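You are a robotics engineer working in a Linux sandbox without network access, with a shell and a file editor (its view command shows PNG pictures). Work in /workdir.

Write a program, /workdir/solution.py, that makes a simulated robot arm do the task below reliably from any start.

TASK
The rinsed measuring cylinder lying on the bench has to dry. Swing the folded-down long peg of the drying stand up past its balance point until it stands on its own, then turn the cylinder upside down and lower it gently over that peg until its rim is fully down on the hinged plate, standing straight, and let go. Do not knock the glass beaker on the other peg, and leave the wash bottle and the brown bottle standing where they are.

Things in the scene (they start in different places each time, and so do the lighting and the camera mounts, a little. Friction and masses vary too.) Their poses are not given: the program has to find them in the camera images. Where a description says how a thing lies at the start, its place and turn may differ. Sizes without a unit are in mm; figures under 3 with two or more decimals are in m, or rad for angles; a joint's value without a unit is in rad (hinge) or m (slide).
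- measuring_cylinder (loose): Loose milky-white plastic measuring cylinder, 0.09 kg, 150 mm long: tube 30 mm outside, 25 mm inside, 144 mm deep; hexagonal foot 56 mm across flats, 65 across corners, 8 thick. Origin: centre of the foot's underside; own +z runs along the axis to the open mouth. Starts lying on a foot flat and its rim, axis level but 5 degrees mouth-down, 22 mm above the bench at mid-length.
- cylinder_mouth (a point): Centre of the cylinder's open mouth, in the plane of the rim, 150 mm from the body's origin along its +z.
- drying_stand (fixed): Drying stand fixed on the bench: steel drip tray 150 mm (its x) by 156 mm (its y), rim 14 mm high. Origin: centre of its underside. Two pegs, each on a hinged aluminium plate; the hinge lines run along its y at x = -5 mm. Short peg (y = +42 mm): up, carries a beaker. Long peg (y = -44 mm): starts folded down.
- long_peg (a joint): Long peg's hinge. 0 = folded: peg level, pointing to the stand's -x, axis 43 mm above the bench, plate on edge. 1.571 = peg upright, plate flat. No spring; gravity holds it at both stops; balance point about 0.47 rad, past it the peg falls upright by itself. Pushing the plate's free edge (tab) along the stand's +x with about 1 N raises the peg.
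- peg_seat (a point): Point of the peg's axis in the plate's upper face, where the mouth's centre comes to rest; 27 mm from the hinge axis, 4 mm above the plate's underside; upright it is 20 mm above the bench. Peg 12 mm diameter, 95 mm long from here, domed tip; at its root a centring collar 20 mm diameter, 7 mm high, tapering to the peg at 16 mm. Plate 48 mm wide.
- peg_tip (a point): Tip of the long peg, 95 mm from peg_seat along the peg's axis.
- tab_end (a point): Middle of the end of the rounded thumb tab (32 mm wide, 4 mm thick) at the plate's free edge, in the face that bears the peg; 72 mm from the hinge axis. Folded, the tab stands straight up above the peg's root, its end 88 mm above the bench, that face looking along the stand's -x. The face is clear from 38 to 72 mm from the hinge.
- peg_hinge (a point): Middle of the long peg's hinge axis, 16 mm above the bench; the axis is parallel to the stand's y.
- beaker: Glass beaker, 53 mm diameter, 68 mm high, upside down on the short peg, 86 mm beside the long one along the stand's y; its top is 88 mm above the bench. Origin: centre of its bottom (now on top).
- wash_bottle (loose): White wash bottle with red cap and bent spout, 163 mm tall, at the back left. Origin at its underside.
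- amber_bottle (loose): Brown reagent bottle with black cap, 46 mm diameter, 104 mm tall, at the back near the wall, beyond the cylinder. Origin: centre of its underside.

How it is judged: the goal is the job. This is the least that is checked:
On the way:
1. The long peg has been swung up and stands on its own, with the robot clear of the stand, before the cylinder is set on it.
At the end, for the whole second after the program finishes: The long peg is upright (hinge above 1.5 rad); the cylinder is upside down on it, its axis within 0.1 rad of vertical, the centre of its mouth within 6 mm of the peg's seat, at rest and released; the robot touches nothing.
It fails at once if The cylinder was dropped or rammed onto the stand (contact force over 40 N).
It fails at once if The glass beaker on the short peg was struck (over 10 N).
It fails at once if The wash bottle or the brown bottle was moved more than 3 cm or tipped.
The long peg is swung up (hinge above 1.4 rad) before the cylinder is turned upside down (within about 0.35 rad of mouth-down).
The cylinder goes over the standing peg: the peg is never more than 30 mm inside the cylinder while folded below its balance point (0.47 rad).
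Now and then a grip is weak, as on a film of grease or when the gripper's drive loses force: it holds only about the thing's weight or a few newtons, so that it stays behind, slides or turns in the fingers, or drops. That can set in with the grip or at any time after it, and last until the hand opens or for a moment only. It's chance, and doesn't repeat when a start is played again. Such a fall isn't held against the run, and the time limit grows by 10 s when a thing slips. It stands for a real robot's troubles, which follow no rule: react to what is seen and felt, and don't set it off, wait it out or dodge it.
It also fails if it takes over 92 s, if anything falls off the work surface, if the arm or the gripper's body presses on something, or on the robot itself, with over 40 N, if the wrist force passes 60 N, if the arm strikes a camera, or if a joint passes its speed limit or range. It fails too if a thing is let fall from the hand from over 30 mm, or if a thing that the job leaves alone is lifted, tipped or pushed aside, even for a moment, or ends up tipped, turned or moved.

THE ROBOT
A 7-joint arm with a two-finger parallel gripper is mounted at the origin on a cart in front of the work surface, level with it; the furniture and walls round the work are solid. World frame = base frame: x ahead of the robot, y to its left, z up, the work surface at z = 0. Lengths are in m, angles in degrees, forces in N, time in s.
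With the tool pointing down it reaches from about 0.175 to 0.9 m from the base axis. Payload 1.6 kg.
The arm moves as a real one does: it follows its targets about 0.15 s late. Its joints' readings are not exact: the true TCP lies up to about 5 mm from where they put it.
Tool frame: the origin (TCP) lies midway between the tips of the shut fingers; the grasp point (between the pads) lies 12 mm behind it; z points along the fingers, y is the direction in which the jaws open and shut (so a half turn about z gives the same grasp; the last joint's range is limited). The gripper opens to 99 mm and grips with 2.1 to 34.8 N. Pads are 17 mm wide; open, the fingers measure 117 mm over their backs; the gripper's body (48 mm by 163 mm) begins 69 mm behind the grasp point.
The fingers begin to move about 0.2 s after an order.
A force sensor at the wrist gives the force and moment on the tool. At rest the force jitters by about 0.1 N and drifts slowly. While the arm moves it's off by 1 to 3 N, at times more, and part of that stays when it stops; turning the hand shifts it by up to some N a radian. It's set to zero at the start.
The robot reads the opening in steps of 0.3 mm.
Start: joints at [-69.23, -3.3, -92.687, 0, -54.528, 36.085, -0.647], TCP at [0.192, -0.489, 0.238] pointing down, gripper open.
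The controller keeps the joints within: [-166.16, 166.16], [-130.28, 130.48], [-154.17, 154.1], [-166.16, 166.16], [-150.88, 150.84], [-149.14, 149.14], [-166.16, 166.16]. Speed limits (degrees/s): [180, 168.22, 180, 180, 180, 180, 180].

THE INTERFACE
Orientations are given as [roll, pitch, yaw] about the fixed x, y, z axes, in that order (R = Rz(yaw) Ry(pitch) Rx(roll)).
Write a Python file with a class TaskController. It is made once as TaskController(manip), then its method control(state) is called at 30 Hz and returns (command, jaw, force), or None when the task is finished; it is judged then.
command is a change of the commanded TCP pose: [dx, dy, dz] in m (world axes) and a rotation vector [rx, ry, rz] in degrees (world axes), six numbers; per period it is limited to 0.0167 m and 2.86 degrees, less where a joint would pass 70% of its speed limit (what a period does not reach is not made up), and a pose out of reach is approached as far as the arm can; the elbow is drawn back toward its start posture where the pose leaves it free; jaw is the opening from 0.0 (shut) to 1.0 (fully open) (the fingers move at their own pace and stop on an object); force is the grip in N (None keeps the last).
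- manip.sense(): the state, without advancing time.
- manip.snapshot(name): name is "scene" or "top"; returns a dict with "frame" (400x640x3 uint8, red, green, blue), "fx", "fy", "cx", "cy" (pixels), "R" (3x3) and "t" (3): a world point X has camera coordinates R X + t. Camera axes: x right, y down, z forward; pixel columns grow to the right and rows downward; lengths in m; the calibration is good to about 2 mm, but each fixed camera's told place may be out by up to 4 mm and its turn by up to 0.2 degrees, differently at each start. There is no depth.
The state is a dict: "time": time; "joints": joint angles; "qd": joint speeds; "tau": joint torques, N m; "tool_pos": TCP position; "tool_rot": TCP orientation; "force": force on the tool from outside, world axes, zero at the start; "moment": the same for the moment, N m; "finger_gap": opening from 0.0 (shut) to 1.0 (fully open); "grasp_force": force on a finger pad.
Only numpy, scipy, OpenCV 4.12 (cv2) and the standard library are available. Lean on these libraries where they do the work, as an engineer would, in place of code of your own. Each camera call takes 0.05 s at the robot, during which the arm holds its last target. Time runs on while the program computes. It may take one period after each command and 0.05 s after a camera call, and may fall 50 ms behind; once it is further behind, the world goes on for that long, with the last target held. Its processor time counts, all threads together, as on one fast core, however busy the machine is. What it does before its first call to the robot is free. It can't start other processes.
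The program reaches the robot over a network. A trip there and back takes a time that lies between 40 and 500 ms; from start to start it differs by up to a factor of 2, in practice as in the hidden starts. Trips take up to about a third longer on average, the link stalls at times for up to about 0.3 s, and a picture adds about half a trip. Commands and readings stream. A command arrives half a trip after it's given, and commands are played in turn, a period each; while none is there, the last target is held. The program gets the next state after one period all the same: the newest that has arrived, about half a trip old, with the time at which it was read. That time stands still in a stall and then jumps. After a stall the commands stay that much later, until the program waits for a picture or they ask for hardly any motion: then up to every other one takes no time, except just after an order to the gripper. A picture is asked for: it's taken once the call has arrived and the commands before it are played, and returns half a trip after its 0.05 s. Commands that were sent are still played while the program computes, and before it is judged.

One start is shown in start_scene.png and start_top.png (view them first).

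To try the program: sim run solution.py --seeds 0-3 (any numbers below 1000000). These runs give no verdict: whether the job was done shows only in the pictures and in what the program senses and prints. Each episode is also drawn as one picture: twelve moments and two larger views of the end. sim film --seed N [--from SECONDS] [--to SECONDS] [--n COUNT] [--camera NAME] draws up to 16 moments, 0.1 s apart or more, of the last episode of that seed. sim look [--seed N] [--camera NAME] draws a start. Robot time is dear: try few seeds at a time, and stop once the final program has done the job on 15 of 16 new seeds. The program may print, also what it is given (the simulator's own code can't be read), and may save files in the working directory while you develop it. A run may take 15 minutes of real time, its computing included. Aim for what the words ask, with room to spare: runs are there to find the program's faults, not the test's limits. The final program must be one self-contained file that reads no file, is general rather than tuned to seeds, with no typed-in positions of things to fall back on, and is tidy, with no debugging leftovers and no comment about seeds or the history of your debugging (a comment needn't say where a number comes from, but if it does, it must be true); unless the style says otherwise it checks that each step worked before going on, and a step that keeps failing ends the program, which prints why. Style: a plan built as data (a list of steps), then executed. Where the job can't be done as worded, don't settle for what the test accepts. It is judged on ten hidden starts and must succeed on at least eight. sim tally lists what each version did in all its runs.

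View /workdir/start_scene.png

View /workdir/start_top.png

```bash
cd /workdir; ls -la; sim --help; sim run --help; sim look --help; sim film --help; nproc; python3 -V
```

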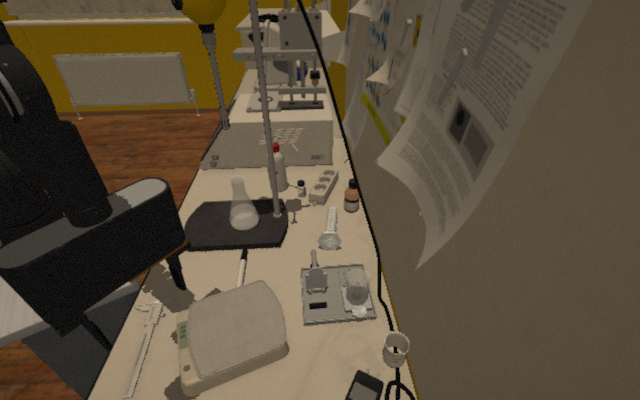

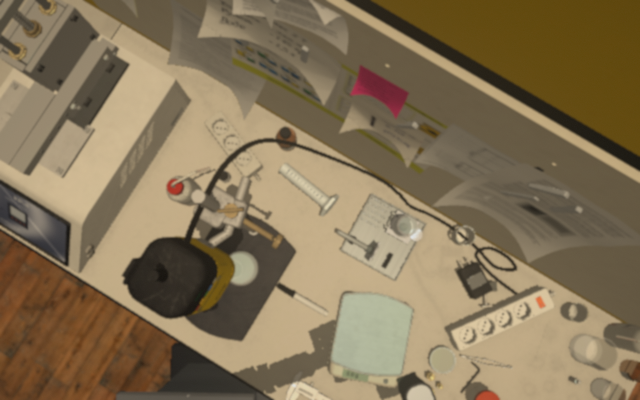

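```text
total 724
drwxr-xr-x  3 agent agent   4096 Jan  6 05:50 .
drwxr-xr-x 23 root  root    4096 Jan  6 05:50 ..
drwxr-xr-x  2 agent agent   4096 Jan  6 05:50 pics
-rw-r--r--  1 agent agent 409671 Jan  1  1970 start_scene.png
-rw-r--r--  1 agent agent 312247 Jan  1  1970 start_top.png
usage: sim [-h] {run,look,film,tally} ...

positional arguments:
  {run,look,film,tally}

options:
  -h, --help            show this help message and exit
usage: sim run [-h] [--seeds SEEDS] [--film] program

positional arguments:
  program

options:
  -h, --help     show this help message and exit
  --seeds SEEDS
  --film
usage: sim look [-h] [--seed SEED] [--camera CAMERA]

options:
  -h, --help       show this help message and exit
  --seed SEED
  --camera CAMERA
usage: sim film [-h] [--seed SEED] [--from START] [--to STOP] [--n N]
                [--camera CAMERA]

options:
  -h, --help       show this help message and exit
  --seed SEED
  --from START
  --to STOP
  --n N
  --camera CAMERA
4
Python 3.13.15
```

```bash
cd /workdir; mkdir -p data; cat > probe.py <<'E'
import numpy as np, pickle, time, os
class TaskController:
    def __init__(s, m):
        s.m=m
        d={'state':m.sense()}
        for n in ('scene','top'):
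            d[n]=m.snapshot(n); d[n+'2']=m.snapshot(n)
        print(m.sense())
        for n in ('scene','top'):
            print(n,{k:v for k,v in d[n].items() if k!='frame'}, -np.array(d[n]['R']).T@d[n]['t'])
        i=len(os.listdir('data'))
        pickle.dump(d,open('data/s%03d.pkl'%i,'wb'))
    def control(s,st): return None
E
sim run probe.py --seeds 0-0; ls data pics; sim look --seed 1; sim look --camera xx
```

```text
seed 0: ran (2.17 s)
  peaks (forces smoothed over 0.04 s; joint_speed as a share of its limit): {'wrist_N': 0.02, 'joint_speed': 0.0}
  printed:
    {'time': 0.8, 'joints': array([-6.92298897e+01, -3.29920604e+00, -9.26871267e+01,  3.26428959e-03,
           -5.45425995e+01,  3.60852959e+01, -6.49009125e-01]), 'qd': array([-2.83741809e-02,  2.14907889e-02,  1.40835534e-02,  3.74723070e-02,
            1.00522803e-01,  4.12020037e-05,  8.27061911e-02]), 'tau': array([ 1.89170327e-02, -2.05435585e+01,  2.23187214e+01, -5.60547154e-01,
            1.46637631e+00,  9.43367086e-03, -1.74325057e-02]), 'tool_pos': array([ 0.19170214, -0.48863799,  0.23845928]), 'tool_rot': array([ 1.79996557e+02, -1.57780538e-02,  1.11419155e+02]), 'force': array([-0.08521449,  0.01164173,  0.11617041]), 'moment': array([-0.00628119,  0.00578323,  0.00409367]), 'grasp_force': 0.0, 'finger_gap': 0.999364406779661}
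    scene {'fx': 318.4544582155648, 'fy': 318.4544582155648, 'cx': 323.9340065945266, 'cy': 200.85301000742868, 'R': array([[ 0.84005541, -0.5419315 , -0.02484253],
           [-0.35344326, -0.51198813, -0.78290869],
           [ 0.41156381,  0.66646711, -0.62164043]]), 't': array([-0.65665178,  0.12402155,  0.8321917 ])} [ 0.25295848 -0.84699112  0.59810867]
    top {'fx': 585.9186194113717, 'fy': 585.9186194113717, 'cx': 307.7546515990558, 'cy': 197.25787648880558, 'R': array([[ 0.00407674, -0.99998961,  0.00204151],
           [-0.99320951, -0.00428645, -0.1162605 ],
           [ 0.11626804, -0.00155368, -0.99321666]]), 't': array([-0.26382716,  0.62647411,  1.32124519])} [ 0.469677   -0.25908627  1.38565553]
1 run
data:
s000.pkl

pics:
picture: /workdir/pics/look_1.png
refused: cameras: scene, top
```

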